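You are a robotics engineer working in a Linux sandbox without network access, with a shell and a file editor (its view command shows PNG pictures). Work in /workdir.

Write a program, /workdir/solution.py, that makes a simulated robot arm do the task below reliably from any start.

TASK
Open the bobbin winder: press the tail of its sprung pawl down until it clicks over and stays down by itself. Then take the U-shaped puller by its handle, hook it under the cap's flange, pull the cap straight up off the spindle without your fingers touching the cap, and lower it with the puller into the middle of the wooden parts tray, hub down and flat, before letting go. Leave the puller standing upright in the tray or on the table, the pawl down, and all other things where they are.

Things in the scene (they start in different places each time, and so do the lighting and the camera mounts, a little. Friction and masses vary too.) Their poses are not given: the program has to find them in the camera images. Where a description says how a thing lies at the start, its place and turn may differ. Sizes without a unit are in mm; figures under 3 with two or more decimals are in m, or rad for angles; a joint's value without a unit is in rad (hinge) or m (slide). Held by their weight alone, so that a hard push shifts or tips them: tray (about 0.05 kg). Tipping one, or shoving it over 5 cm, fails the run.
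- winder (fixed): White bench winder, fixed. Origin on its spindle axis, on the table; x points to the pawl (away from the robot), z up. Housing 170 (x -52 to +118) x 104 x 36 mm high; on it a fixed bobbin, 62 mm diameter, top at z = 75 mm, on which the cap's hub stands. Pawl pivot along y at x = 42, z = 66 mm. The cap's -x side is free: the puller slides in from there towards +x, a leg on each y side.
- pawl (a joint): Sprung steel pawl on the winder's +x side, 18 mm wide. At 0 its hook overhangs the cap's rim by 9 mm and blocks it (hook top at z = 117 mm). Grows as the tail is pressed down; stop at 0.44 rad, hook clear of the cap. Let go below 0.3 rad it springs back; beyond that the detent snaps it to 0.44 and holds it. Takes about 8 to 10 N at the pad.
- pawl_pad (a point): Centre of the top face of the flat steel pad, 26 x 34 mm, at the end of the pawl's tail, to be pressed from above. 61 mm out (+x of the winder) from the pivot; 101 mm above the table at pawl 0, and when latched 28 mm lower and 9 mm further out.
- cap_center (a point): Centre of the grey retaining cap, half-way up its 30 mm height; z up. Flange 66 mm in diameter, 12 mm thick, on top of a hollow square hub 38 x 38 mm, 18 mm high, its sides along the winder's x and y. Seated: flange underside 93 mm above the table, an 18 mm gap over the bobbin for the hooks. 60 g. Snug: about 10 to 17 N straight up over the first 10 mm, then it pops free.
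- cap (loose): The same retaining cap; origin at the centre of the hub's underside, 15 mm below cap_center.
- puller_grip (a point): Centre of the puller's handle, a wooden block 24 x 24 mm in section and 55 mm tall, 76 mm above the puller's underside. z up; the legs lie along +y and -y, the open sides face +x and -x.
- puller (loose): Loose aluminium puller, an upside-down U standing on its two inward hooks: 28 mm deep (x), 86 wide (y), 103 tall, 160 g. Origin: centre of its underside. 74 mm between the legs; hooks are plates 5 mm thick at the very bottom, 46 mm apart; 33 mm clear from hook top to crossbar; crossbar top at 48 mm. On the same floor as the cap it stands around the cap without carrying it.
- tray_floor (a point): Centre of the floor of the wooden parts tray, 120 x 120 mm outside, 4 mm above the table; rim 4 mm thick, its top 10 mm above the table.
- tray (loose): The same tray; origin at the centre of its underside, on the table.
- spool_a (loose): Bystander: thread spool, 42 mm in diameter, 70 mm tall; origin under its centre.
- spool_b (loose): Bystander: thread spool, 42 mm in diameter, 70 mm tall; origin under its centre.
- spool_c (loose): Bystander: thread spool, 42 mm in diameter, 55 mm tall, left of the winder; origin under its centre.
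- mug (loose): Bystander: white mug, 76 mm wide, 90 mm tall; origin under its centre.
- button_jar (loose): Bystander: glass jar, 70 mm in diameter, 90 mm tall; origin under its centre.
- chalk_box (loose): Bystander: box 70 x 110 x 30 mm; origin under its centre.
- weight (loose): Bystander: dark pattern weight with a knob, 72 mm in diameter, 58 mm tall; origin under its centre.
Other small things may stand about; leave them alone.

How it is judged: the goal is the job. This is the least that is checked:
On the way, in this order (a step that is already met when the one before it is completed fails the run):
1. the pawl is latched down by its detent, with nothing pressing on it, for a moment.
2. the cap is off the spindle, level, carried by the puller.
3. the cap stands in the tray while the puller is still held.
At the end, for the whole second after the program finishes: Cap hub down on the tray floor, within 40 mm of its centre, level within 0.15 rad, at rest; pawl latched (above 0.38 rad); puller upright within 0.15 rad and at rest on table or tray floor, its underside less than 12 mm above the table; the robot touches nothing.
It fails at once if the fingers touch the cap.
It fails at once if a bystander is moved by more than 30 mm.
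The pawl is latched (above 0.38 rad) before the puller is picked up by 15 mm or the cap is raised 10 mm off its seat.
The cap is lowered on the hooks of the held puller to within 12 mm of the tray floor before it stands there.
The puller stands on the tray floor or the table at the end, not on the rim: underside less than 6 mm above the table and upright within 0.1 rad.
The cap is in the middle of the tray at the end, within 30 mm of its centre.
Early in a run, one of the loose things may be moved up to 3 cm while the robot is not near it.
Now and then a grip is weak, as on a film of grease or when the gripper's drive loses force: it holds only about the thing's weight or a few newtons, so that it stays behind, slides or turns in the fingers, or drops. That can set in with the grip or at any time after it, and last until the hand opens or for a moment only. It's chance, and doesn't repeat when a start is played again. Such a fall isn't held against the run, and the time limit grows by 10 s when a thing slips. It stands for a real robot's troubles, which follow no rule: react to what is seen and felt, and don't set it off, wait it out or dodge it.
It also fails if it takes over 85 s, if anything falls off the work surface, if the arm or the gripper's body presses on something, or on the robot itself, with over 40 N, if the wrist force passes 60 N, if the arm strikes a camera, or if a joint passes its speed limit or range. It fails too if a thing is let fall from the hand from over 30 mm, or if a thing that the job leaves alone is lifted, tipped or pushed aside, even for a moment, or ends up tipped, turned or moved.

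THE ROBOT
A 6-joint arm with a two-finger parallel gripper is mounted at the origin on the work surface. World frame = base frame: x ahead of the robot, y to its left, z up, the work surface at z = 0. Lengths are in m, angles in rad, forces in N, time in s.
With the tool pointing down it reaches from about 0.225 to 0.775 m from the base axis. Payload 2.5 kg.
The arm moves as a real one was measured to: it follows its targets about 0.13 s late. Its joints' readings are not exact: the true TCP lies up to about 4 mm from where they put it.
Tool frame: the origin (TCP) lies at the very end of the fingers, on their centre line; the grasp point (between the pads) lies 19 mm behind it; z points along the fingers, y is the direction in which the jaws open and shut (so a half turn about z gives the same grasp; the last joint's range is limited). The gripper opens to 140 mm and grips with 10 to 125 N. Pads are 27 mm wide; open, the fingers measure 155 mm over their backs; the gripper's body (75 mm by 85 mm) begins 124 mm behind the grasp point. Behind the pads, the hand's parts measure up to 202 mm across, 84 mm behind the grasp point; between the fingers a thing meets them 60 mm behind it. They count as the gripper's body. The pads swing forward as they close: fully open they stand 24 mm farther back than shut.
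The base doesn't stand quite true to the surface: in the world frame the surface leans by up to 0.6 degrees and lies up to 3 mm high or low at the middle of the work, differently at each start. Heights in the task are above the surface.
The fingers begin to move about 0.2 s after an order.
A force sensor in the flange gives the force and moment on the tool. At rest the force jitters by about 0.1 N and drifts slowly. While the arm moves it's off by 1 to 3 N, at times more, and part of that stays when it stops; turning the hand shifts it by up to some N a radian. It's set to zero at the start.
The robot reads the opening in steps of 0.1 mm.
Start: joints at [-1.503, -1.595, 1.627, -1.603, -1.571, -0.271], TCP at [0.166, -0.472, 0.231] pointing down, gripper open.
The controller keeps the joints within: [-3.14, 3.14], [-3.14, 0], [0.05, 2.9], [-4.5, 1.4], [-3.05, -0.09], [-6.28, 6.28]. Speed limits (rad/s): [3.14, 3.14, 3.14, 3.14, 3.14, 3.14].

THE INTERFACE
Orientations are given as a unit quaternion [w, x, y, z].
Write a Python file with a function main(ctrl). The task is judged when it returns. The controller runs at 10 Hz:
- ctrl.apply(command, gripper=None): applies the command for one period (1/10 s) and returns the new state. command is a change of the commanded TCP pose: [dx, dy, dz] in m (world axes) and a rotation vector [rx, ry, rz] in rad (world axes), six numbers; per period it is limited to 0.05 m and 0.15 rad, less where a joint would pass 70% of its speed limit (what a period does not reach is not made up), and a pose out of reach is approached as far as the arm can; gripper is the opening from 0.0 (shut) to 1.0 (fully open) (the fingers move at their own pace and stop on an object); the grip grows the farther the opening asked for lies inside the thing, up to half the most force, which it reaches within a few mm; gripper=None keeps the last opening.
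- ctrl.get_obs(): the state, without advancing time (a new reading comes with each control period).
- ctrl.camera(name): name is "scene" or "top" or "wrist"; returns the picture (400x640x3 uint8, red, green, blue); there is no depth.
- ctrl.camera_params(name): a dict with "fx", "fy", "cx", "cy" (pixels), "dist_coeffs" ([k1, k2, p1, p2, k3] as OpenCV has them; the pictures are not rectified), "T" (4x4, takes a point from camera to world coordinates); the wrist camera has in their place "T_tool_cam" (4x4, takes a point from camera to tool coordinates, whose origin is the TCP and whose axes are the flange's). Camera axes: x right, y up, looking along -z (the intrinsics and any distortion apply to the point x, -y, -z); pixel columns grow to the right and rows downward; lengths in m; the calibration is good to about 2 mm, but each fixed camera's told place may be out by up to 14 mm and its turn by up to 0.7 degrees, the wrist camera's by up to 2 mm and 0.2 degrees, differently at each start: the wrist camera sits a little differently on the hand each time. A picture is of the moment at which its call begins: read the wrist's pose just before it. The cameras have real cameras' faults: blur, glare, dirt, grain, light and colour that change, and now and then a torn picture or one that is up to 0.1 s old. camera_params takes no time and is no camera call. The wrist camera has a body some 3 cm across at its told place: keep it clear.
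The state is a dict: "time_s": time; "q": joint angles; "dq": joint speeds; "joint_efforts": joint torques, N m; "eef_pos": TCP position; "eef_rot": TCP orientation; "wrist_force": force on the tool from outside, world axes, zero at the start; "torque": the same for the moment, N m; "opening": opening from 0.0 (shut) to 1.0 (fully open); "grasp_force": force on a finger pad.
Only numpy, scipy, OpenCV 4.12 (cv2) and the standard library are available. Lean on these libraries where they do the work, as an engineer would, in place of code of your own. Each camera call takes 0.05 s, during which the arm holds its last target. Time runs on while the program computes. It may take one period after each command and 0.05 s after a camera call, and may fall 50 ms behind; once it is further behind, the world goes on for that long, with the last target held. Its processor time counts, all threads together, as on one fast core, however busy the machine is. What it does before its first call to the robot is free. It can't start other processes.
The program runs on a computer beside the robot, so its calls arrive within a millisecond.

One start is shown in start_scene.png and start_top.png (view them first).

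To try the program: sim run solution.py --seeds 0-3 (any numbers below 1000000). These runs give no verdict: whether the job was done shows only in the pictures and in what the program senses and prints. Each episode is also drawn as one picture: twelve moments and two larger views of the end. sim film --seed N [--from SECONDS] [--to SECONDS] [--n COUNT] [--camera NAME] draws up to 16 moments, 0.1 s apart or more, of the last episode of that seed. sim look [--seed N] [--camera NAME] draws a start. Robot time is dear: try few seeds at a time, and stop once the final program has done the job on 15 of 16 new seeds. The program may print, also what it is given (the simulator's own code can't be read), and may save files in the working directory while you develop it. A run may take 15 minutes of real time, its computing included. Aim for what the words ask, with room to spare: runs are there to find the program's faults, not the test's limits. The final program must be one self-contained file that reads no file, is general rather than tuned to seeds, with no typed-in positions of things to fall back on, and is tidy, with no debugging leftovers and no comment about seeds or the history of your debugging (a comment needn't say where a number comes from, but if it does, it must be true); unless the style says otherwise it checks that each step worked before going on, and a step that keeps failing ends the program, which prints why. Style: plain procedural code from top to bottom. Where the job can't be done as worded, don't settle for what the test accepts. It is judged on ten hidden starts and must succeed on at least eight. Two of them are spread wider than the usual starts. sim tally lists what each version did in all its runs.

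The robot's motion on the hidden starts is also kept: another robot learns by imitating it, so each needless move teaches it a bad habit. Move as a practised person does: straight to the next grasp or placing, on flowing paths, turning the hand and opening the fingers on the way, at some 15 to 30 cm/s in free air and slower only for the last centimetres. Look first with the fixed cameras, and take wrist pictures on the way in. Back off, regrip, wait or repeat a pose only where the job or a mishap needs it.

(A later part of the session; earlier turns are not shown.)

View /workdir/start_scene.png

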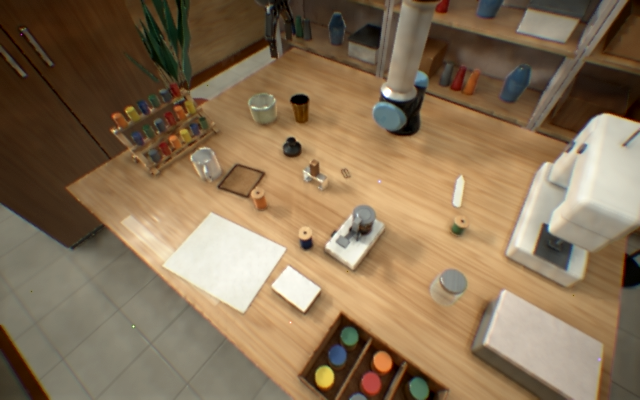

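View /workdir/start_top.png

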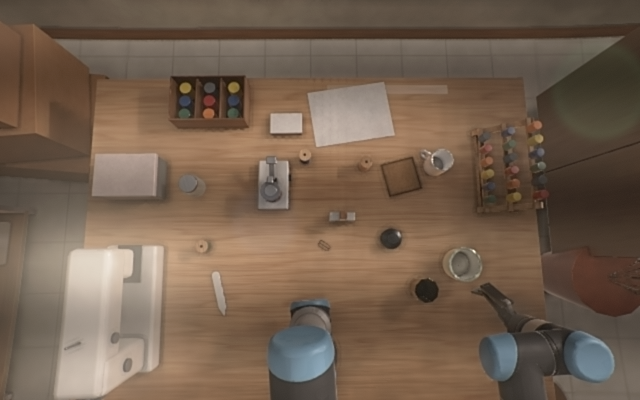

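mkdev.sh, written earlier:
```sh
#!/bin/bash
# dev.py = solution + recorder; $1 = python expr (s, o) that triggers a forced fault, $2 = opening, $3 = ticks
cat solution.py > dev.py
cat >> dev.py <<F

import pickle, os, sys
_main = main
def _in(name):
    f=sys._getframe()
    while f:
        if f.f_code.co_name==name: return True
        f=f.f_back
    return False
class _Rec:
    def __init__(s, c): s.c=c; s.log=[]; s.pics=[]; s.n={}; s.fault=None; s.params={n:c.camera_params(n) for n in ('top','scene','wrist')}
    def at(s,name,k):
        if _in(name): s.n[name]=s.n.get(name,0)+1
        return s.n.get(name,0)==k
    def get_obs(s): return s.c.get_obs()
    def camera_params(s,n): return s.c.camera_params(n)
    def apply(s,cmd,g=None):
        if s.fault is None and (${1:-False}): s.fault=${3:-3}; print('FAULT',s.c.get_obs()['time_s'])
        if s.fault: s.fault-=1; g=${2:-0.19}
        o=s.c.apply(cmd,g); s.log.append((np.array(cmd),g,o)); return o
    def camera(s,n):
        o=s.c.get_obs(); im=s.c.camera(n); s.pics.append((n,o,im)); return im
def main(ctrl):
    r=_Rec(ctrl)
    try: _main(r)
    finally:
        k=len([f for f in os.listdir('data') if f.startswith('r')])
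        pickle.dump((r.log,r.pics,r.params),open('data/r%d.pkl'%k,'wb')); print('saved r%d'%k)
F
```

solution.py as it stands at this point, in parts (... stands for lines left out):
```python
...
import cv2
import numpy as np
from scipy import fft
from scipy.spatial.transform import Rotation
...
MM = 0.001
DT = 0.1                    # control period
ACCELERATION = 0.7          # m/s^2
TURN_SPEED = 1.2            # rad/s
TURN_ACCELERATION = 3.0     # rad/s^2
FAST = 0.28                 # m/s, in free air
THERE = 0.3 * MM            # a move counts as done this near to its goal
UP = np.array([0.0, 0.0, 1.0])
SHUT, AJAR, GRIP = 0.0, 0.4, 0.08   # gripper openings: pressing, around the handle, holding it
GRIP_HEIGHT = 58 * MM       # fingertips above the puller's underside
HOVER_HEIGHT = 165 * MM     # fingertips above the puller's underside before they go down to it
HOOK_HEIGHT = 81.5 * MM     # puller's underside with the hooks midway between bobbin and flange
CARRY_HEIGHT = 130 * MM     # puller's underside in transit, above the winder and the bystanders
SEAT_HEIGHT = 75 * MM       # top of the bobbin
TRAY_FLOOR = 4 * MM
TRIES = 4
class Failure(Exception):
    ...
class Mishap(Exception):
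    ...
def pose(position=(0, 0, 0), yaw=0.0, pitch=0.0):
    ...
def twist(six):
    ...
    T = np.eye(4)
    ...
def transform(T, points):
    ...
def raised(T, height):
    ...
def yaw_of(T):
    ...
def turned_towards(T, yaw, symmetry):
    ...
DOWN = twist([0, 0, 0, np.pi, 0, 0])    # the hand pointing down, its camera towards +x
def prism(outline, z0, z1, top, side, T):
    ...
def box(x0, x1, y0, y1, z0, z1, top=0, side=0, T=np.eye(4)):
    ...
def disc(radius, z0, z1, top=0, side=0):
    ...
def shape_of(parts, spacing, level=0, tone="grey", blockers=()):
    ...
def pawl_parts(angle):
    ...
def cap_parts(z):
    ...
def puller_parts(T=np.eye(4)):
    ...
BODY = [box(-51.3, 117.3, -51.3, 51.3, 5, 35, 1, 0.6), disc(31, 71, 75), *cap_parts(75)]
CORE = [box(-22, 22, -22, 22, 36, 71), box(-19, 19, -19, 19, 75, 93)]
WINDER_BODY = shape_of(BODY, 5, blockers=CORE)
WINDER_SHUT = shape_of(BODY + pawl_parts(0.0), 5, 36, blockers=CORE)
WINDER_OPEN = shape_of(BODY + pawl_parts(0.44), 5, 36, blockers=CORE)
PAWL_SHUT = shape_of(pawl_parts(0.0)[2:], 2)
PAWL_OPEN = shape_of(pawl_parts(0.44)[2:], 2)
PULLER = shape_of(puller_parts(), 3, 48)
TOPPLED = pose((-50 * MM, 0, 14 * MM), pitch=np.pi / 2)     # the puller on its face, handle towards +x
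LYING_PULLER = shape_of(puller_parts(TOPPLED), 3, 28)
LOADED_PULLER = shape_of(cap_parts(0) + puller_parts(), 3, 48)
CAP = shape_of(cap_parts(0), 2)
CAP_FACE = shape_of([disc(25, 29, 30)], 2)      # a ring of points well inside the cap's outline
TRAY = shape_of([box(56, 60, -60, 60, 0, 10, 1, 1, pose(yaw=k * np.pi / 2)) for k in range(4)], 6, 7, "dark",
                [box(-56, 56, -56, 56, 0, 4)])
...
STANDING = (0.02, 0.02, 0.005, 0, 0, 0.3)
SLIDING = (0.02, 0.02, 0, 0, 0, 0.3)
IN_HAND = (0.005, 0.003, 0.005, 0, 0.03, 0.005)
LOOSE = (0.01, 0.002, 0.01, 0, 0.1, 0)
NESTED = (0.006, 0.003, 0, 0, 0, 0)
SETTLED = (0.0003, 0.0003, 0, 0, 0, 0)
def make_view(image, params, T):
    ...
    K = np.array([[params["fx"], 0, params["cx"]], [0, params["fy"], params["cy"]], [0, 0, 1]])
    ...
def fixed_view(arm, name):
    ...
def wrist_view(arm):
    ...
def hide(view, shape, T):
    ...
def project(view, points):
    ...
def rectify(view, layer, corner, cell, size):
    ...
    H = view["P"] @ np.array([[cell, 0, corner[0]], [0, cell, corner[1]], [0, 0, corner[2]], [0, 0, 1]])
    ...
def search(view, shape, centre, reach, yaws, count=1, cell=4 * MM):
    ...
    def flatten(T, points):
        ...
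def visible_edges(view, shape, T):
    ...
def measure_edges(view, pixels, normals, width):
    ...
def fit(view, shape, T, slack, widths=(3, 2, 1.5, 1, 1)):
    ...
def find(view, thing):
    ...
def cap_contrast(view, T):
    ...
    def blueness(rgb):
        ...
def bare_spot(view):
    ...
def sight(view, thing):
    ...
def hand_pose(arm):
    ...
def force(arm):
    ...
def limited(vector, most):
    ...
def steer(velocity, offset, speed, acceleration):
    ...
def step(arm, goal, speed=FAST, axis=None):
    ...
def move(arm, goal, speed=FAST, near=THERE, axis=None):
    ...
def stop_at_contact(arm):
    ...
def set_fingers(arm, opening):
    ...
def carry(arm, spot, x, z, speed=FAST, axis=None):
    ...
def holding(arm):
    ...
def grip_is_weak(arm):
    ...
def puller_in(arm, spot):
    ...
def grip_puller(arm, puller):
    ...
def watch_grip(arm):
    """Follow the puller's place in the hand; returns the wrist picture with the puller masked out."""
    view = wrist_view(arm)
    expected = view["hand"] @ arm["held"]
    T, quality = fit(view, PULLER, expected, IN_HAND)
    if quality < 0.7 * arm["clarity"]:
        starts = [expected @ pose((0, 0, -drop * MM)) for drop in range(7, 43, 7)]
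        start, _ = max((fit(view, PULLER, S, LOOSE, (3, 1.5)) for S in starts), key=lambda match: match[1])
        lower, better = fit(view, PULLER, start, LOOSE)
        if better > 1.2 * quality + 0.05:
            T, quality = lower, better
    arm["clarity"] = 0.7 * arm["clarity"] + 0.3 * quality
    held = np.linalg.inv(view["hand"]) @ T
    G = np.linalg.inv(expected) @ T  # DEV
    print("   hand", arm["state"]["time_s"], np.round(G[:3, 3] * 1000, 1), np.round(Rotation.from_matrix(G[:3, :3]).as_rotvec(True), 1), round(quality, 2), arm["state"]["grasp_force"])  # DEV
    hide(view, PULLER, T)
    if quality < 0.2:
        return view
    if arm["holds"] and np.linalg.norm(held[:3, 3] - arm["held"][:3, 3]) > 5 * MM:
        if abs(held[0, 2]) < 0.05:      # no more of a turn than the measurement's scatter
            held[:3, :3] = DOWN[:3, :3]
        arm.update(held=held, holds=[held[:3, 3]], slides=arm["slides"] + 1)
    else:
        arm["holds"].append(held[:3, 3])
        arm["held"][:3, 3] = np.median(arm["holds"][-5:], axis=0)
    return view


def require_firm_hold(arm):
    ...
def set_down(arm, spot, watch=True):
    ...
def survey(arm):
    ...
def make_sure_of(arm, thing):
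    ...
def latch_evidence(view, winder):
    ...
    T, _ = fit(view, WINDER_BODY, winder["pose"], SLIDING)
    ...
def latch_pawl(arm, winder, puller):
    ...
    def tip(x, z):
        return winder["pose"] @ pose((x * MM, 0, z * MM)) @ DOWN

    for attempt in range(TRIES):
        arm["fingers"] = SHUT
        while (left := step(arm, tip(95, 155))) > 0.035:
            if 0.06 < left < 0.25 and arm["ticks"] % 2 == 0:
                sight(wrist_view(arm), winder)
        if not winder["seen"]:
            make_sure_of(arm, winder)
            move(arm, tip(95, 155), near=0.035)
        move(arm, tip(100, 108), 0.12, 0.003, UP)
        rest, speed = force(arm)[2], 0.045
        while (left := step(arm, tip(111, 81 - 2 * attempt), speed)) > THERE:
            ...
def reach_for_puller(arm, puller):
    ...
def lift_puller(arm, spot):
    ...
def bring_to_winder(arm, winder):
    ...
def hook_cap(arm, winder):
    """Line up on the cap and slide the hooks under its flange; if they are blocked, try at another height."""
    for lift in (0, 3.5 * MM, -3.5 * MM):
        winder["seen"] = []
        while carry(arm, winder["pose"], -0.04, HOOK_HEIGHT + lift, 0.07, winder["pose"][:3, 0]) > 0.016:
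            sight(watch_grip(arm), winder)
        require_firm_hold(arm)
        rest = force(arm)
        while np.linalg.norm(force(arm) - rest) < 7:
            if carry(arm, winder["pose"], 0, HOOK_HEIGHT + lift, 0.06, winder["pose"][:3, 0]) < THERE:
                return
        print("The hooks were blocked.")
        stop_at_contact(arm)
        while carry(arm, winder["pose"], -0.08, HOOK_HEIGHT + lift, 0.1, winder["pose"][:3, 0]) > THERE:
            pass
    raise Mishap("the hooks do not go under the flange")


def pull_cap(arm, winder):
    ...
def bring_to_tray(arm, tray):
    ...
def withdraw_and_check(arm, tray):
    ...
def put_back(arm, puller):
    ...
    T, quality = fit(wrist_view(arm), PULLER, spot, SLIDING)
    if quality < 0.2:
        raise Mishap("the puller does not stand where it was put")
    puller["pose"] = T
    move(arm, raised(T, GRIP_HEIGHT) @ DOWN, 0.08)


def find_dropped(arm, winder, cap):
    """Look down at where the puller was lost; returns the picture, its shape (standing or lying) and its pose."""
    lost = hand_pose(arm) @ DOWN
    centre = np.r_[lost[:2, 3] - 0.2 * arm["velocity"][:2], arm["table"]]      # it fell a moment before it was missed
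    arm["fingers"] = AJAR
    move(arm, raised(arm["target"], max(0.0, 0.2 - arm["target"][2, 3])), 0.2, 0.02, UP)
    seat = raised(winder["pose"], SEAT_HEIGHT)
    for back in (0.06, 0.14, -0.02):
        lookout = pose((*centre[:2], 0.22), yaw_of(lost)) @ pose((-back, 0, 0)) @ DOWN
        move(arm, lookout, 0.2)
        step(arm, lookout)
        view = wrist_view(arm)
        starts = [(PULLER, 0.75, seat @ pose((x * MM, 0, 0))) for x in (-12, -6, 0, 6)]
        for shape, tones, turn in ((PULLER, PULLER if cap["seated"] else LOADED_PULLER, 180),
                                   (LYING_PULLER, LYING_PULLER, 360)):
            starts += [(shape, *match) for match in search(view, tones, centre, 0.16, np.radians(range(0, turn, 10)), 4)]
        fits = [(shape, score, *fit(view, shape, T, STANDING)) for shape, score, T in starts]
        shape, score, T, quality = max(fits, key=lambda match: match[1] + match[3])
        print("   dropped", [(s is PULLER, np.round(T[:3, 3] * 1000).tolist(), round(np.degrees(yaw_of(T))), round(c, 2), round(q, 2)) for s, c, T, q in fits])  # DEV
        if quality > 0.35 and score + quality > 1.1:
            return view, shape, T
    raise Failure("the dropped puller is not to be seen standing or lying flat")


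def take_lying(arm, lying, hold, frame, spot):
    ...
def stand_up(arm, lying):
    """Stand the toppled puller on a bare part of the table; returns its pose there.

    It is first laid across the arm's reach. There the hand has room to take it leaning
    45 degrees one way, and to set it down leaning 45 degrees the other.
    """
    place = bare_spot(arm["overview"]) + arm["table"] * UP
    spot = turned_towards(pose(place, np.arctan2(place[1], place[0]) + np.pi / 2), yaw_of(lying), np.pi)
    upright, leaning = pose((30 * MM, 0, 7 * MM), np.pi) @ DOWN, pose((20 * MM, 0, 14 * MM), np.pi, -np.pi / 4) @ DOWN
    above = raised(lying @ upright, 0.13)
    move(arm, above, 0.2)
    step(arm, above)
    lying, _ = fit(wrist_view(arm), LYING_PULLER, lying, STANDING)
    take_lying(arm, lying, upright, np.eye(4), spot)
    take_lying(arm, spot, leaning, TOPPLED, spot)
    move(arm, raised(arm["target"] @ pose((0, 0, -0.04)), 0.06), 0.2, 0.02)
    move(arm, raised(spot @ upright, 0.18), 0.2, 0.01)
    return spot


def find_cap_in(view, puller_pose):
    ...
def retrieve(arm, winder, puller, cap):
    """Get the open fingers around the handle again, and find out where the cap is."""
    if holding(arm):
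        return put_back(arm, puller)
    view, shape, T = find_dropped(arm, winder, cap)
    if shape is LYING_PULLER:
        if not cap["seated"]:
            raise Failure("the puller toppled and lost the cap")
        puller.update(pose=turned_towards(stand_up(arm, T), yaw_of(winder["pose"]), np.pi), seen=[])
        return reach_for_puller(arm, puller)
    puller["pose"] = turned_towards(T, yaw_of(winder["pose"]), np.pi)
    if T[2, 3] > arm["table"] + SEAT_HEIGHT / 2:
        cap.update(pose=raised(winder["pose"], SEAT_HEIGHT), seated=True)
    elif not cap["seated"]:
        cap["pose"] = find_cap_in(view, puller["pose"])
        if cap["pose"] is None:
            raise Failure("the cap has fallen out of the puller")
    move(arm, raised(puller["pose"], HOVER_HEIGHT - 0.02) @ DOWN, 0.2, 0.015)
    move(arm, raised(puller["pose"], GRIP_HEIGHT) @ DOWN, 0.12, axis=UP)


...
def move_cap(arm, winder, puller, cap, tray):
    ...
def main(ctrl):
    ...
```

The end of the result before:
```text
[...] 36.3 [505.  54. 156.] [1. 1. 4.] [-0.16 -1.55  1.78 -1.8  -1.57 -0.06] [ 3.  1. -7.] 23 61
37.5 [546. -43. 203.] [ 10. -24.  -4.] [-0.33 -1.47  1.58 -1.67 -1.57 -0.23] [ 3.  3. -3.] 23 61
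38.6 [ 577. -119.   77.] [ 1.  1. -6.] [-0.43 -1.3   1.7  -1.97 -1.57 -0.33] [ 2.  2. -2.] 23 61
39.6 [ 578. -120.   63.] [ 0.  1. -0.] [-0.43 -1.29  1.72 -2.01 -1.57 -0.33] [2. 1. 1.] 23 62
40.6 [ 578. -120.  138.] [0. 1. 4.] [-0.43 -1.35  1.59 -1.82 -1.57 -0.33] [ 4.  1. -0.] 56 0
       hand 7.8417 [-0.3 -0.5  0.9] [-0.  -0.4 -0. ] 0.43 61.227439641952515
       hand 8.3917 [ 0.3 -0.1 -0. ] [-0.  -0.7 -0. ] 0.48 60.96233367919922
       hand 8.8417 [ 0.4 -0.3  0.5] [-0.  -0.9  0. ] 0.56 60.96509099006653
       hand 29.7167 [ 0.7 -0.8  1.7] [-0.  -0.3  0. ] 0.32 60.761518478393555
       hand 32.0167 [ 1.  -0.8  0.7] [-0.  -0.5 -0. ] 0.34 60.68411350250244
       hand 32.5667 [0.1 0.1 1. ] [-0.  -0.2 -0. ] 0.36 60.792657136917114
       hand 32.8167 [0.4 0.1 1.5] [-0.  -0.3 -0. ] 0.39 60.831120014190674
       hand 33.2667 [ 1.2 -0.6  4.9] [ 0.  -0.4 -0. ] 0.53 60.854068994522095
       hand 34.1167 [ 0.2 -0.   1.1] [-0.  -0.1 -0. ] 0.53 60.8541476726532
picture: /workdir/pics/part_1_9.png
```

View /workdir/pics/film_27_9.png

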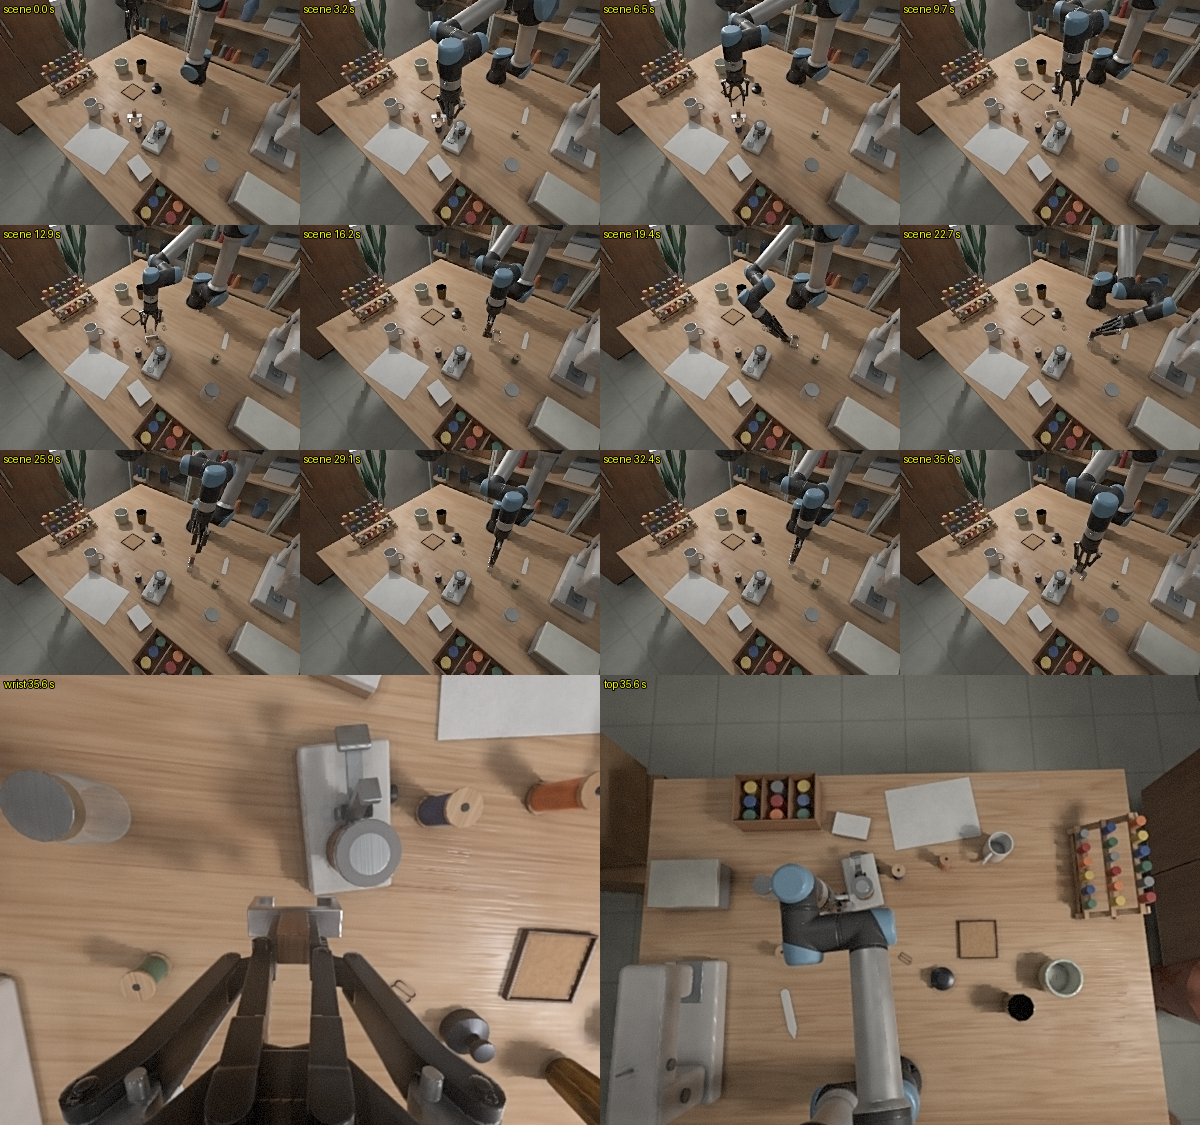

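```bash
cd /workdir; python3 - <<'E'
s=open('solution.py').read()
def rep(a,b):
    global s
    assert s.count(a)==1,a
    s=s.replace(a,b)
rep('''        for shape, tones, turn in ((PULLER, PULLER if cap["seated"] else LOADED_PULLER, 180),
                                   (LYING_PULLER, LYING_PULLER, 360)):
''','''        for shape, tones, turn in ((PULLER, PULLER, 180), (PULLER, LOADED_PULLER, 180),
                                   (LYING_PULLER, LYING_PULLER, 360)):
''')
rep("np.radians(range(0, turn, 10)), 4)","np.radians(range(0, turn, 10)), 3)")
rep("def find_dropped(arm, winder, cap):","def find_dropped(arm, winder):")
rep("find_dropped(arm, winder, cap)","find_dropped(arm, winder)")
rep('''    place = bare_spot(arm["overview"]) + arm["table"] * UP
    spot = turned_towards(pose(place, np.arctan2(place[1], place[0]) + np.pi / 2), yaw_of(lying), np.pi)
''','')
rep('''    take_lying(arm, lying, upright''','''    place = bare_spot(arm["overview"]) + arm["table"] * UP
    across = np.copysign(np.pi / 2, arm["state"]["q"][5])      # the way round that winds the last joint least
    spot = pose(place, np.arctan2(place[1], place[0]) + across)
    take_lying(arm, lying, upright''')
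rep('''    move(arm, raised(spot @ upright, 0.18), 0.2, 0.01)
    return spot
''','''    return spot @ pose(yaw=np.pi)
''')
rep("pose=turned_towards(stand_up(arm, T), yaw_of(winder[\"pose\"]), np.pi), seen","pose=stand_up(arm, T), seen")
rep("> 5 * MM:\n        if abs(held","> 6 * MM:\n        if abs(held")
open('solution.py','w').write(s)
E
F='hand \|pull \|find \|cap 0\|sight\|dropped'
./mkdev.sh "s.at('bring_to_winder',3)"; sim run dev.py --seeds 9 > o1.txt;  grep -v "$F" o1.txt;  ./mkdev.sh; sed -i 's/81 - 2 \* attempt/(81 if attempt else 96)/; s/for lift in (0, 3.5 \* MM/for lift in (10 * MM, 0/' dev.py; sim run dev.py --seeds 17 > o2.txt;  grep -v "sight\|find" o2.txt
```

```text
seed 9: ran (37.83 s, 0.23 s of it while the program computed)
  peaks (forces smoothed over 0.04 s; joint_speed as a share of its limit): {'wrist_N': 29.73, 'joint_speed': 0.48}
  printed:
       pawl 0.58 0.2
       pawl 0.49 0.2
    FAULT 8.6333
    At 9.3 s the puller left the fingers.
       touch [0.3 0.3 3.3]
       touch [0.2 0.2 2. ]
       touch [ 0.2 -0.2  2. ]
       end [3.1 1.7 6. ] 0.45 0.43 0.04502844278245095
    Done: the pawl is latched, and the cap and the puller stand in the tray.
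    saved r25
seed 9 drawn, picture: /workdir/pics/film_29_9.png
1 run
seed 17: ran (20.97 s, 0.07 s of it while the program computed)
  peaks (forces smoothed over 0.04 s; joint_speed as a share of its limit): {'wrist_N': 20.74, 'joint_speed': 0.22}
  printed:
       pawl 0.29 0.52
       pawl 0.26 0.57
    The pawl sprang back.
       pawl 0.59 0.21
       pawl 0.54 0.22
       hand 10.0667 [ 0.6  0.1 -0. ] [ 0.  -0.7  0. ] 0.48 61.24679446220398
       hand 10.6167 [0.1 0.2 1.3] [ 0.  -0.7 -0. ] 0.49 60.88947772979736
       hand 10.8667 [0.2 0.1 0.5] [ 0.  -0.8  0. ] 0.55 60.89756369590759
       hand 11.3167 [ 0.4 -0.   0.5] [ 0.  -0.8  0. ] 0.6 60.916922092437744
       hand 12.2667 [0.2 0.  0.7] [ 0.  -0.7  0. ] 0.49 60.90716600418091
       hand 12.4167 [ 0.1 -0.   0.5] [ 0.  -0.7  0. ] 0.45 60.905810594558716
       hand 12.5667 [-0.1 -0.   0.1] [-0.  -0.7 -0. ] 0.46 60.89910864830017
       pull 9.8 0.5
       pull 11.5 3.3
       pull 14.3 3.0
       pull 17.3 2.5
       hand 14.1167 [-0.4 -0.2 -0.6] [ 0.  -0.4  0. ] 0.44 61.46401047706604
       hand 14.6667 [ 0.2 -0.1 -0.3] [ 0.  -0.9  0. ] 0.5 61.483469009399414
       cap 0.48
       hand 15.0167 [-0.1 -0.1 -0.5] [ 0.  -0.7  0. ] 0.5 61.51237607002258
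       cap 0.49
       hand 15.4667 [0.1 0.1 0.2] [ 0.  -0.7  0. ] 0.52 61.54288172721863
       cap 0.49
       hand 15.7167 [0.2 0.1 0.4] [ 0.  -0.8  0. ] 0.52 61.5475594997406
       cap 0.5
       hand 15.9667 [-0.   0.1  0.1] [ 0.  -0.7  0. ] 0.52 61.547091007232666
       cap 0.5
       hand 16.2167 [-0.2  0.  -0.3] [ 0.  -0.5  0. ] 0.52 61.54229164123535
       hand 16.4667 [-0.9 -0.2 -1. ] [0.  0.1 0. ] 0.5 61.54097557067871
       hand 16.7167 [-1.1 -0.1 -2. ] [ 0. -0.  0.] 0.46 61.54329299926758
       hand 16.9667 [-0.9 -0.2 -1.1] [-0.   0.2  0. ] 0.46 61.54427647590637
       touch [ 0.4 -0.2 -0.2]
       end [0.9 1.  3.1] 0.48 0.49 0.04411027316634601
    Done: the pawl is latched, and the cap and the puller stand in the tray.
    saved r26
seed 17 drawn, picture: /workdir/pics/film_30_17.png
1 run
```

```bash
cd /workdir; ./mkdev.sh; sed -i 's/for lift in (0, 3.5 \* MM/for lift in (-11 * MM, 0/' dev.py; sim run dev.py --seeds 18 > o2.txt;  grep -v "sight\|find\|cap 0" o2.txt; grep -v "# DEV" solution.py | sed -n '1,50p;105,140p;285,700p'
```

```text
seed 18: ran (20.37 s, 0.17 s of it while the program computed)
  peaks (forces smoothed over 0.04 s; joint_speed as a share of its limit): {'wrist_N': 8.8, 'joint_speed': 0.52}
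  printed:
       pawl 0.47 0.07
       pawl 0.67 0.19
       hand 7.0667 [-1.1 -0.1  0.1] [-0.  -0.6 -0. ] 0.42 60.41416813891942
       hand 7.6167 [ 0.3 -0.2  0. ] [-0.  -0.4  0. ] 0.43 60.16821854602313
       hand 7.9667 [ 0.5 -0.2  0.4] [-0.  -0.4 -0. ] 0.51 60.166337846131626
       hand 8.4167 [ 0.8 -0.5  1.6] [-0.  -0.3 -0. ] 0.56 60.15773755236296
       hand 8.8667 [ 0.4  0.7 -2. ] [-0.  -0.4 -0. ] 0.37 60.17862454064016
       hand 9.5167 [-0.6  0.3 -1.4] [-0.  -0.1 -0. ] 0.44 60.20618229493266
       hand 9.6667 [ 0.1 -0.1  0.3] [-0.  -0.3 -0. ] 0.43 60.21143796344404
       hand 9.8167 [ 0.5 -0.4  1.9] [-0.  -0.3 -0. ] 0.44 60.213844652316766
    The hooks were blocked.
       hand 11.2667 [-1.9 -0.4  2. ] [ 0.   0.6 -0. ] 0.52 60.97225069999695
       hand 11.4167 [-1.8 -0.4  2. ] [ 0.   0.7 -0. ] 0.55 60.97222566604614
       hand 11.5667 [-1.  -0.   0.5] [-0.   0.8  0. ] 0.53 60.971585512161255
       hand 11.7167 [-0.2 -0.   0.4] [-0.   0.7 -0. ] 0.48 60.97231864929199
       pull 0.2 -0.2
       pull 2.3 -1.3
       pull 5.1 -0.2
       pull 7.9 5.6
       pull 10.8 4.6
       pull 13.8 4.8
       pull 16.7 3.9
       hand 13.5667 [-0.6  1.  -3.2] [ 0.   0.3 -0. ] 0.47 61.285858154296875
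       hand 14.1167 [0.5 0.  0.4] [-0.   0.3 -0. ] 0.39 61.287606954574585
       hand 14.4667 [ 0.2 -0.1 -0.5] [ 0.   0.5 -0. ] 0.35 61.29837512969971
       hand 14.8167 [ 0.2 -0.1 -0.4] [ 0.   0.4 -0. ] 0.58 61.310495138168335
       hand 15.1667 [ 0.3 -0.   0. ] [ 0.   0.2 -0. ] 0.57 61.31658911705017
       hand 15.4167 [0.1 0.  0. ] [ 0.   0.3 -0. ] 0.56 61.32067680358887
       hand 15.6667 [ 0.1  0.1 -0. ] [ 0.   0.1 -0. ] 0.58 61.32133483886719
       hand 16.0167 [0.1 0.  0. ] [ 0.   0.1 -0. ] 0.56 61.32264018058777
       hand 16.2667 [-0.1  0.1 -0.3] [ 0.   0.1 -0. ] 0.54 61.32223606109619
       hand 16.5167 [ 0.   0.1 -0.4] [ 0. -0. -0.] 0.54 61.32231116294861
       hand 16.7667 [-0.4 -0.1 -0.9] [ 0.   0.3 -0. ] 0.53 61.323087215423584
       touch [-0.  -0.   4.1]
       end [1.1 0.6 7. ] 0.43 0.39 0.043964613016663795
    Done: the pawl is latched, and the cap and the puller stand in the tray.
    saved r27
seed 18 drawn, picture: /workdir/pics/film_31_18.png
1 run
"""Open the bobbin winder and move its cap to the parts tray with the puller.

Things are found by matching their known shapes: roughly in the top picture, then
finely in wrist pictures taken on the way in. Contacts are guarded by the wrist force.
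"""
import cv2
import numpy as np
from scipy import fft
from scipy.spatial.transform import Rotation

cv2.setNumThreads(1)

MM = 0.001
DT = 0.1                    # control period
ACCELERATION = 0.7          # m/s^2
TURN_SPEED = 1.2            # rad/s
TURN_ACCELERATION = 3.0     # rad/s^2
FAST = 0.28                 # m/s, in free air
THERE = 0.3 * MM            # a move counts as done this near to its goal
UP = np.array([0.0, 0.0, 1.0])

SHUT, AJAR, GRIP = 0.0, 0.4, 0.08   # gripper openings: pressing, around the handle, holding it
GRIP_HEIGHT = 58 * MM       # fingertips above the puller's underside
HOVER_HEIGHT = 165 * MM     # fingertips above the puller's underside before they go down to it
HOOK_HEIGHT = 81.5 * MM     # puller's underside with the hooks midway between bobbin and flange
CARRY_HEIGHT = 130 * MM     # puller's underside in transit, above the winder and the bystanders
SEAT_HEIGHT = 75 * MM       # top of the bobbin
TRAY_FLOOR = 4 * MM
TRIES = 4


class Failure(Exception):
    """The job cannot go on."""


class Mishap(Exception):
    """A step with the puller went wrong, and calls for a new grip."""


# ---------------------------------------------------------------- poses

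def pose(position=(0, 0, 0), yaw=0.0, pitch=0.0):
    """4x4 pose, turned about z and then about its own y."""
    return twist([*position, 0, 0, yaw]) @ twist([0, 0, 0, 0, pitch, 0])


def twist(six):
    """4x4 pose from a position and a rotation vector."""
    T = np.eye(4)
    T[:3, :3], T[:3, 3] = cv2.Rodrigues(np.asarray(six[3:], float))[0], six[:3]
        points += [a + (b - a) * (k + 0.5) / count for k in range(count)]
        tangents += [(b - a) / length] * count
    return dict(parts=parts, solids=[*parts, *blockers], points=np.array(points), tangents=np.array(tangents),
                level=level * MM, tone=tone)


def pawl_parts(angle):
    pivot = pose((42 * MM, 0, 66 * MM), pitch=angle)
    return [box(0, 55, -9, 9, -4, 4, 1, 1, pivot @ pose(pitch=-0.5)),   # tail
            box(-5, 5, -9, 9, 0, 40, 1, 1, pivot),                      # upright
            box(-18, 5, -9, 9, 40, 51, 1, 1, pivot),                    # hook
            box(48, 74, -17, 17, 29, 35, 1, 1, pivot)]                  # pad


def cap_parts(z):
    """Flange and its centre plate, for a hub whose underside is at z."""
    return [disc(33, z + 18, z + 30, 1, 1), disc(20.5, z + 29.5, z + 30.5, 1, 1)]


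def puller_parts(T=np.eye(4)):
    return [box(-14, 14, -37, -23, 0, 5, 0.6, 0, T), box(-14, 14, 23, 37, 0, 5, 0.6, 0, T),     # hooks
            box(-14, 14, -43, -37, 0, 38, 1, 0, T), box(-14, 14, 37, 43, 0, 38, 1, 0, T),       # legs
            box(-14, 14, -43, 43, 38, 48, 1, 0, T),                                             # crossbar
            box(-12, 12, -12, 12, 48, 103, -0.3, -0.5, T)]                                      # handle


BODY = [box(-51.3, 117.3, -51.3, 51.3, 5, 35, 1, 0.6), disc(31, 71, 75), *cap_parts(75)]
CORE = [box(-22, 22, -22, 22, 36, 71), box(-19, 19, -19, 19, 75, 93)]
WINDER_BODY = shape_of(BODY, 5, blockers=CORE)
WINDER_SHUT = shape_of(BODY + pawl_parts(0.0), 5, 36, blockers=CORE)
WINDER_OPEN = shape_of(BODY + pawl_parts(0.44), 5, 36, blockers=CORE)
PAWL_SHUT = shape_of(pawl_parts(0.0)[2:], 2)
PAWL_OPEN = shape_of(pawl_parts(0.44)[2:], 2)
PULLER = shape_of(puller_parts(), 3, 48)
TOPPLED = pose((-50 * MM, 0, 14 * MM), pitch=np.pi / 2)     # the puller on its face, handle towards +x
LYING_PULLER = shape_of(puller_parts(TOPPLED), 3, 28)
    steps, left, mid, right = steps[2:-2], slope[:, :-2], slope[:, 1:-1], slope[:, 2:]
    strength = np.where((mid > left) & (mid >= right), mid ** 2 / (mid ** 2 + 0.12 ** 2), 0)
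    best = np.argmax(strength * np.sqrt(mid) * np.exp(-0.5 * (steps / width) ** 2), axis=1)
    left, mid, right, strength = (a[np.arange(len(best)), best] for a in (left, mid, right, strength))
    return steps[best] + (0.25 * (left - right) / np.minimum(left - 2 * mid + right, -1e-9)).clip(-0.25, 0.25), strength


def fit(view, shape, T, slack, widths=(3, 2, 1.5, 1, 1)):
    """Pose that lays a shape's edges on the picture's, and how well they match there (0 to 1)."""
    strayed = np.zeros(6)
    for width in widths:
        points, pixels, normals = visible_edges(view, shape, T)
        if len(points) < 25:
            return T, 0.0
        error, strength = measure_edges(view, pixels, normals, width)
        J = np.transpose([((project(view, transform(T @ twist(nudge), points)) - pixels) * normals).sum(axis=1)
                          for nudge in 1e-4 * np.eye(6)]) * 1e4 * slack
        step = np.zeros(6)
        for _ in range(4):
            weight = 0.5 * strength / (1 + ((error - J @ step) / (0.6 * width)) ** 2) ** 2
            step = np.linalg.solve(J.T @ (weight[:, None] * J) + np.eye(6), J.T @ (weight * error) - strayed)
        strayed += step
        T = T @ twist(step * slack)
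    return T, float(np.mean(strength * (np.abs(error - J @ step) < 1)))


def find(view, thing):
    """Look for a thing anywhere on the part of the table that the arm works over; says if it was found."""
    shape, found, ranked = thing["shape"], [], []
    for y in (-0.33, 0.0, 0.33):
        found += search(view, shape, np.array([0.5, y, 0.0]), (0.28, 0.17), np.radians(thing["yaws"]), 3, thing["cell"])
    for _, T in sorted(found, key=lambda match: -match[0])[:4]:
        for score, T in search(view, shape, T[:3, 3], 0.02, yaw_of(T) + np.radians([-10, -5, 0, 5, 10])):
            T, quality = fit(view, shape, T, SLIDING, (2, 1.5, 1))
            ranked.append((score + quality, T))
    score, T = max(ranked, key=lambda match: match[0], default=(0, None))
    if score > 0.9:
        thing["pose"] = turned_towards(raised(T, thing["pose"][2, 3]), yaw_of(thing["pose"]), thing["symmetry"])
    return score > 0.9


def cap_contrast(view, T):
    """How much bluer than the wooden table the picture is where a cap at T would be seen."""
    def blueness(rgb):
        return np.median(np.log((rgb[..., 2] + 12) / (rgb[..., 0] + 12)))

    cols, rows = np.int32(visible_edges(view, CAP_FACE, T)[1]).T
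    return blueness(view["image"][rows, cols]) - blueness(view["image"][:240:8, ::8]) if len(rows) else 0.0


def bare_spot(view):
    """The place within easy reach that has the fewest edges around it."""
    corner, cell = np.array([0.1, -0.7, 0.0]), 5 * MM
    rgb = cv2.GaussianBlur(np.log(rectify(view, "image", corner, cell, (150, 280)) + 12), (0, 0), 1)
    edges = cv2.morphologyEx(rgb, cv2.MORPH_GRADIENT, np.ones((3, 3))).max(axis=2)
    clutter = cv2.GaussianBlur(np.float32(edges > 3.5 * np.median(edges)), (0, 0), 0.06 / cell)
    y, x = np.indices(clutter.shape) * cell + corner[1::-1, None, None]
    best = np.argmin(np.where((np.abs(np.hypot(x, y) - 0.48) < 0.1) & (np.abs(y) < 0.35), clutter, np.inf))
    return np.array([x.flat[best], y.flat[best], 0.0])


def sight(view, thing):
    """Look for a thing near where it was last seen. Its pose becomes the median of the last three sightings."""
    yaws = yaw_of(thing["pose"]) + np.radians(np.arange(-24, 25, 8))
    for score, T in search(view, thing["shape"], thing["pose"][:3, 3], 0.055, yaws):
        T, quality = fit(view, thing["shape"], T, thing["slack"])
        if quality > 0.18 and score + quality > 0.92:
            thing["seen"].append([*T[:3, 3], yaw_of(T)])
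            x, y, z, yaw = np.median(thing["seen"][-3:] if len(thing["seen"]) > 2 else thing["seen"][-1:], axis=0)
            thing["pose"] = pose((x, y, z), yaw)


# ---------------------------------------------------------------- motion

def hand_pose(arm):
    state = arm["state"]
    return twist([*state["eef_pos"], *Rotation.from_quat(state["eef_rot"], scalar_first=True).as_rotvec()])


def force(arm):
    return np.array(arm["state"]["wrist_force"])


def limited(vector, most):
    return vector * min(1.0, most / (np.linalg.norm(vector) + 1e-12))


def steer(velocity, offset, speed, acceleration):
    """The next velocity on the way to standing still at the end of an offset."""
    brake = 0.8 * acceleration * DT
    stoppable = np.sqrt(brake ** 2 / 4 + 2 * brake * np.linalg.norm(offset) / DT) - brake / 2
    return velocity + limited(limited(offset / DT, min(speed, stoppable)) - velocity, acceleration * DT)


def step(arm, goal, speed=FAST, axis=None):
    """One period towards a goal, with limited acceleration; returns the distance left.

    With an axis, the hand closes in on the goal's line along that axis at full pace,
    and the speed applies along the line only.
    """
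    target, velocity = arm["target"], arm["velocity"]
    offset = goal[:3, 3] - target[:3, 3]
    turn = Rotation.from_matrix(goal[:3, :3] @ target[:3, :3].T).as_rotvec()
    if axis is None:
        arm["velocity"] = steer(velocity, offset, speed, ACCELERATION)
        turn_speed = min(TURN_SPEED, 0.1 + 1.3 * np.linalg.norm(turn) * speed / (np.linalg.norm(offset) + MM))
    else:
        along, across = np.outer(axis, axis), np.eye(3) - np.outer(axis, axis)
        arm["velocity"] = (steer(along @ velocity, along @ offset, speed, ACCELERATION)
                           + steer(across @ velocity, across @ offset, FAST, ACCELERATION))
        turn_speed = TURN_SPEED
    arm["spin"] = steer(arm["spin"], turn, turn_speed, TURN_ACCELERATION)
    command = np.r_[arm["velocity"], arm["spin"]] * DT
    target[:3, :3] = twist(command)[:3, :3] @ target[:3, :3]
    target[:3, 3] += command[:3]
    arm["state"] = arm["ctrl"].apply(command, arm["fingers"])
    arm["ticks"] += 1
    if np.linalg.norm(target[:3, 3] - arm["state"]["eef_pos"]) > 0.07:
        raise Failure("the arm cannot follow its path")
    return np.linalg.norm(offset - command[:3]) + 0.05 * np.linalg.norm(turn - command[3:])


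def move(arm, goal, speed=FAST, near=THERE, axis=None):
    """Head for a goal and hand over to the next move, still under way, once this near to it."""
    while step(arm, goal, speed, axis) > near:
        pass


def stop_at_contact(arm):
    """Take back the lead that the target has over the hand, so that the contact force stops growing."""
    arm["velocity"] = (arm["state"]["eef_pos"] - arm["target"][:3, 3]) / DT
    step(arm, hand_pose(arm))
    arm["velocity"] = np.zeros(3)


def set_fingers(arm, opening):
    """Open or close on the spot, and wait until the fingers have come to rest."""
    arm["fingers"], here = opening, arm["target"].copy()
    for tick in range(10):
        before = arm["state"]["opening"]
        step(arm, here)
        if tick >= 3 and abs(arm["state"]["opening"] - before) < 0.005:
            break


def carry(arm, spot, x, z, speed=FAST, axis=None):
    """One period towards holding the puller upright at (x, 0, z) of a spot; returns the distance left."""
    left = step(arm, spot @ pose((x, 0, z)) @ np.linalg.inv(arm["held"]), speed, axis)
    if not holding(arm):
        raise Mishap("the puller left the fingers")
    return left


# ---------------------------------------------------------------- the grip

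def holding(arm):
    return abs(arm["state"]["opening"] * 140 - 23) < 5


def grip_is_weak(arm):
    return arm["state"]["grasp_force"] < 30


def puller_in(arm, spot):
    """Where the held puller's underside is, in a spot's frame."""
    return (np.linalg.inv(spot) @ arm["target"] @ arm["held"])[:3, 3]


def grip_puller(arm, puller):
    """Close on the handle and measure where the puller sits in the hand."""
    set_fingers(arm, GRIP)
    if not holding(arm):
        raise Mishap("the fingers missed the handle")
    arm.update(held=DOWN @ pose((0, 0, puller["pose"][2, 3] - arm["target"][2, 3])), holds=[], slides=0)
    watch_grip(arm)
    puller["pose"] = arm["target"] @ arm["held"]


def watch_grip(arm):
    """Follow the puller's place in the hand; returns the wrist picture with the puller masked out."""
    view = wrist_view(arm)
    expected = view["hand"] @ arm["held"]
    T, quality = fit(view, PULLER, expected, IN_HAND)
    if quality < 0.7 * arm["clarity"]:
        starts = [expected @ pose((0, 0, -drop * MM)) for drop in range(7, 43, 7)]
        start, _ = max((fit(view, PULLER, S, LOOSE, (3, 1.5)) for S in starts), key=lambda match: match[1])
        lower, better = fit(view, PULLER, start, LOOSE)
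        if better > 1.2 * quality + 0.05:
            T, quality = lower, better
    arm["clarity"] = 0.7 * arm["clarity"] + 0.3 * quality
    held = np.linalg.inv(view["hand"]) @ T
    hide(view, PULLER, T)
    if quality < 0.2:
        return view
    if arm["holds"] and np.linalg.norm(held[:3, 3] - arm["held"][:3, 3]) > 6 * MM:
        if abs(held[0, 2]) < 0.05:      # no more of a turn than the measurement's scatter
            held[:3, :3] = DOWN[:3, :3]
        arm.update(held=held, holds=[held[:3, 3]], slides=arm["slides"] + 1)
    else:
        arm["holds"].append(held[:3, 3])
        arm["held"][:3, 3] = np.median(arm["holds"][-5:], axis=0)
    return view


def require_firm_hold(arm):
    """One short slide can be allowed for; a long, crooked or continuing one cannot."""
    if arm["slides"] > 1 or arm["held"][2, 3] > GRIP_HEIGHT + 0.02 or abs(arm["held"][0, 2]) > 0.12:
        raise Mishap("the puller is sliding in the fingers")


def set_down(arm, spot, watch=True):
    """Lower the puller until it stands on a spot, ever slower as it nears it, and open the fingers."""
    rest, sunk = force(arm)[2], 8 * MM
    left = puller_in(arm, spot)[2] + sunk
    while left > THERE:
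        left = carry(arm, spot, 0, -sunk, np.clip(3.5 * (left - sunk - 4 * MM), 0.012, 0.2), UP)
        if left > sunk + 0.02:
            rest = 0.5 * (rest + force(arm)[2])
            if watch and arm["ticks"] % 2 == 0:
                watch_grip(arm)
        if force(arm)[2] - rest > 6:
            stop_at_contact(arm)
            break
    set_fingers(arm, AJAR)


# ---------------------------------------------------------------- the steps of the job

def survey(arm):
    """Rough poses of the winder, the puller and the tray, from the fixed cameras."""
    things = [dict(name=name, shape=shape, slack=slack, yaws=yaws, symmetry=symmetry, cell=cell, pose=pose(), seen=[])
              for name, shape, slack, yaws, symmetry, cell in (
                  ("winder", WINDER_SHUT, STANDING, range(-72, 73, 12), 2 * np.pi, 7 * MM),
                  ("puller", PULLER, STANDING, range(-90, 90, 15), np.pi, 4 * MM),
                  ("tray", TRAY, SLIDING, range(-45, 45, 9), np.pi / 2, 5 * MM))]
    arm["overview"] = fixed_view(arm, "top")
    for thing in things:
        if not (find(arm["overview"], thing)
                or any(find(fixed_view(arm, camera), thing) for camera in ("top", "top", "scene"))):
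            raise Failure(f"the {thing['name']} is not to be seen")
    return things


def make_sure_of(arm, thing):
    """For a thing that no picture on the way in showed: look for it from straight above."""
    for _ in range(TRIES):
        above = thing["pose"] @ pose((-0.08, 0, 0.2)) @ DOWN
        move(arm, above)
        for _ in range(2):
            step(arm, above)
            sight(wrist_view(arm), thing)
        if thing["seen"]:
            return
        find(wrist_view(arm), thing)
    raise Failure(f"the wrist camera does not find the {thing['name']}")


def latch_evidence(view, winder):
    """Positive if the picture shows the pawl latched, negative if it shows it shut."""
    T, _ = fit(view, WINDER_BODY, winder["pose"], SLIDING)
    latched, shut = (fit(view, shape, T, SETTLED, (1, 1))[1] for shape in (PAWL_OPEN, PAWL_SHUT))
    return latched - shut


def latch_pawl(arm, winder, puller):
    """Press the pad along its arc with the shut fingertips, and check the pawl while leaving for the puller."""
    def tip(x, z):
        return winder["pose"] @ pose((x * MM, 0, z * MM)) @ DOWN

    for attempt in range(TRIES):
        arm["fingers"] = SHUT
        while (left := step(arm, tip(95, 155))) > 0.035:
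            if 0.06 < left < 0.25 and arm["ticks"] % 2 == 0:
                sight(wrist_view(arm), winder)
        if not winder["seen"]:
            make_sure_of(arm, winder)
            move(arm, tip(95, 155), near=0.035)
        move(arm, tip(100, 108), 0.12, 0.003, UP)
        rest, speed = force(arm)[2], 0.045
        while (left := step(arm, tip(111, 81 - 2 * attempt), speed)) > THERE:
            speed = 0.045 if left > 0.01 else 0.025
            if force(arm)[2] - rest > 18:
                stop_at_contact(arm)
                break
        arm["fingers"] = AJAR
        step(arm, arm["target"].copy())
        move(arm, tip(111, 165), FAST, 0.04, UP)
        evidence = 0.0
        for _ in range(2):
            step(arm, raised(puller["pose"], HOVER_HEIGHT) @ DOWN)
            evidence += latch_evidence(wrist_view(arm), winder)
        if evidence > 0:
            winder["shape"] = WINDER_OPEN
            return
        print("The pawl sprang back.")
    raise Failure("the pawl does not stay down")


def reach_for_puller(arm, puller):
    """Bring the open fingers down around the handle, passing its top only when lined up on it."""
    arm["fingers"] = AJAR
    while (left := step(arm, raised(puller["pose"], HOVER_HEIGHT) @ DOWN)) > 0.035:
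        if left < 0.16 and arm["ticks"] % 2 == 0:
            sight(wrist_view(arm), puller)
    while (left := step(arm, raised(puller["pose"], 0.12) @ DOWN, 0.15, UP)) > THERE:
        sight(wrist_view(arm), puller)
        off = np.linalg.inv(puller["pose"]) @ arm["target"] @ DOWN
        if len(puller["seen"]) > 2 and left < 0.025 and np.hypot(*off[:2, 3]) < 0.004 and abs(yaw_of(off)) < 0.1:
            break
    if not puller["seen"]:
        make_sure_of(arm, puller)
        move(arm, raised(puller["pose"], 0.13) @ DOWN, 0.2, 0.005)
    move(arm, raised(puller["pose"], GRIP_HEIGHT) @ DOWN, 0.15, axis=UP)


def lift_puller(arm, spot):
    """Straight up, until the puller is clear of its neighbours."""
    while carry(arm, spot, 0, CARRY_HEIGHT, FAST, UP) > 0.05:
        if grip_is_weak(arm):
            raise Mishap("the grip went weak")
    watch_grip(arm)
    if arm["slides"]:
        raise Mishap("the puller slid in the fingers")


def bring_to_winder(arm, winder):
    """Carry the puller to the winder's free side and lower its hooks to the gap."""
    while carry(arm, winder["pose"], -0.085, CARRY_HEIGHT) > 0.04:
        if arm["ticks"] % 4 == 0:
            watch_grip(arm)
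            require_firm_hold(arm)
    while carry(arm, winder["pose"], -0.08, HOOK_HEIGHT, 0.15, UP) > 0.008:
        pass


def hook_cap(arm, winder):
    """Line up on the cap and slide the hooks under its flange; if they are blocked, try at another height."""
    for lift in (0, 3.5 * MM, -3.5 * MM):
        winder["seen"] = []
        while carry(arm, winder["pose"], -0.04, HOOK_HEIGHT + lift, 0.07, winder["pose"][:3, 0]) > 0.016:
            sight(watch_grip(arm), winder)
        require_firm_hold(arm)
        rest = force(arm)
        while np.linalg.norm(force(arm) - rest) < 7:
            if carry(arm, winder["pose"], 0, HOOK_HEIGHT + lift, 0.06, winder["pose"][:3, 0]) < THERE:
                return
        print("The hooks were blocked.")
        stop_at_contact(arm)
        while carry(arm, winder["pose"], -0.08, HOOK_HEIGHT + lift, 0.1, winder["pose"][:3, 0]) > THERE:
            pass
    raise Mishap("the hooks do not go under the flange")


def pull_cap(arm, winder):
    """Slowly up through the snug fit, then clear of the spindle and the pawl."""
    rest, slides = force(arm)[2], arm["slides"]
    while carry(arm, winder["pose"], 0, HOOK_HEIGHT + 0.024, 0.03, UP) > 0.002:
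        if grip_is_weak(arm):
            raise Mishap("the grip went weak")
        if rest - force(arm)[2] > 30:
            stop_at_contact(arm)
            raise Failure("the cap does not come free")
    watch_grip(arm)
    if arm["slides"] > slides:
        raise Mishap("the puller slid in the fingers")
    while carry(arm, winder["pose"], 0, CARRY_HEIGHT + 0.015, 0.18, UP) > 0.015:
        pass


def bring_to_tray(arm, tray):
    """Carry the cap to above the tray, keeping an eye on the grip, the cap and the tray."""
    tray.update(pose=turned_towards(tray["pose"], yaw_of(arm["target"] @ DOWN), np.pi / 2), seen=[])
    misses, start = 0, arm["ticks"]
    while (left := carry(arm, tray["pose"], 0, CARRY_HEIGHT + 0.005, 0.25)) > 0.04:
        if (arm["ticks"] - start) % (3 if left > 0.2 else 2) == 0:
            view = watch_grip(arm)
            cap = view["hand"] @ arm["held"] @ pose((0, 0, -13 * MM))
            misses = 0 if cap_contrast(view, cap) > 0.18 or not holding(arm) else misses + 1
            if misses > 2:
                raise Failure("the cap is not on the hooks")
            if left < 0.35:
                hide(view, CAP, cap)
                sight(view, tray)
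    if not tray["seen"]:
        make_sure_of(arm, tray)
        while carry(arm, tray["pose"], 0, CARRY_HEIGHT, 0.2) > 0.02:
            pass


def withdraw_and_check(arm, tray):
    """Take the hand up off the handle, and see that puller and cap stand on the tray's floor."""
    placed, clear = hand_pose(arm) @ arm["held"], raised(arm["target"], 0.08)
    move(arm, clear, 0.2)
    for _ in range(TRIES):
        step(arm, clear)
        view = wrist_view(arm)
        T, clarity = fit(view, PULLER, placed, STANDING)
        hide(view, PULLER, T)
        contrast = cap_contrast(view, T)
        hide(view, CAP, T)
        tray["seen"] = []
        sight(view, tray)
        feet = transform(np.linalg.inv(tray["pose"]) @ T, PULLER["points"])
        if clarity > 0.22 and contrast > 0.22 and np.abs(feet[:, :2]).max() < 57 * MM:
            return
    raise Mishap("the cap and the puller are not seen on the tray's floor")


# ---------------------------------------------------------------- after a mishap

def put_back(arm, puller):
    """Stand the puller, which is still in the fingers, on its last support and take a new hold."""
    spot = puller["pose"]
    if np.linalg.norm(puller_in(arm, spot)[:2]) > 0.02:
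        here = arm["target"] @ arm["held"]
        here = pose((*here[:2, 3], 0), yaw_of(here))
```

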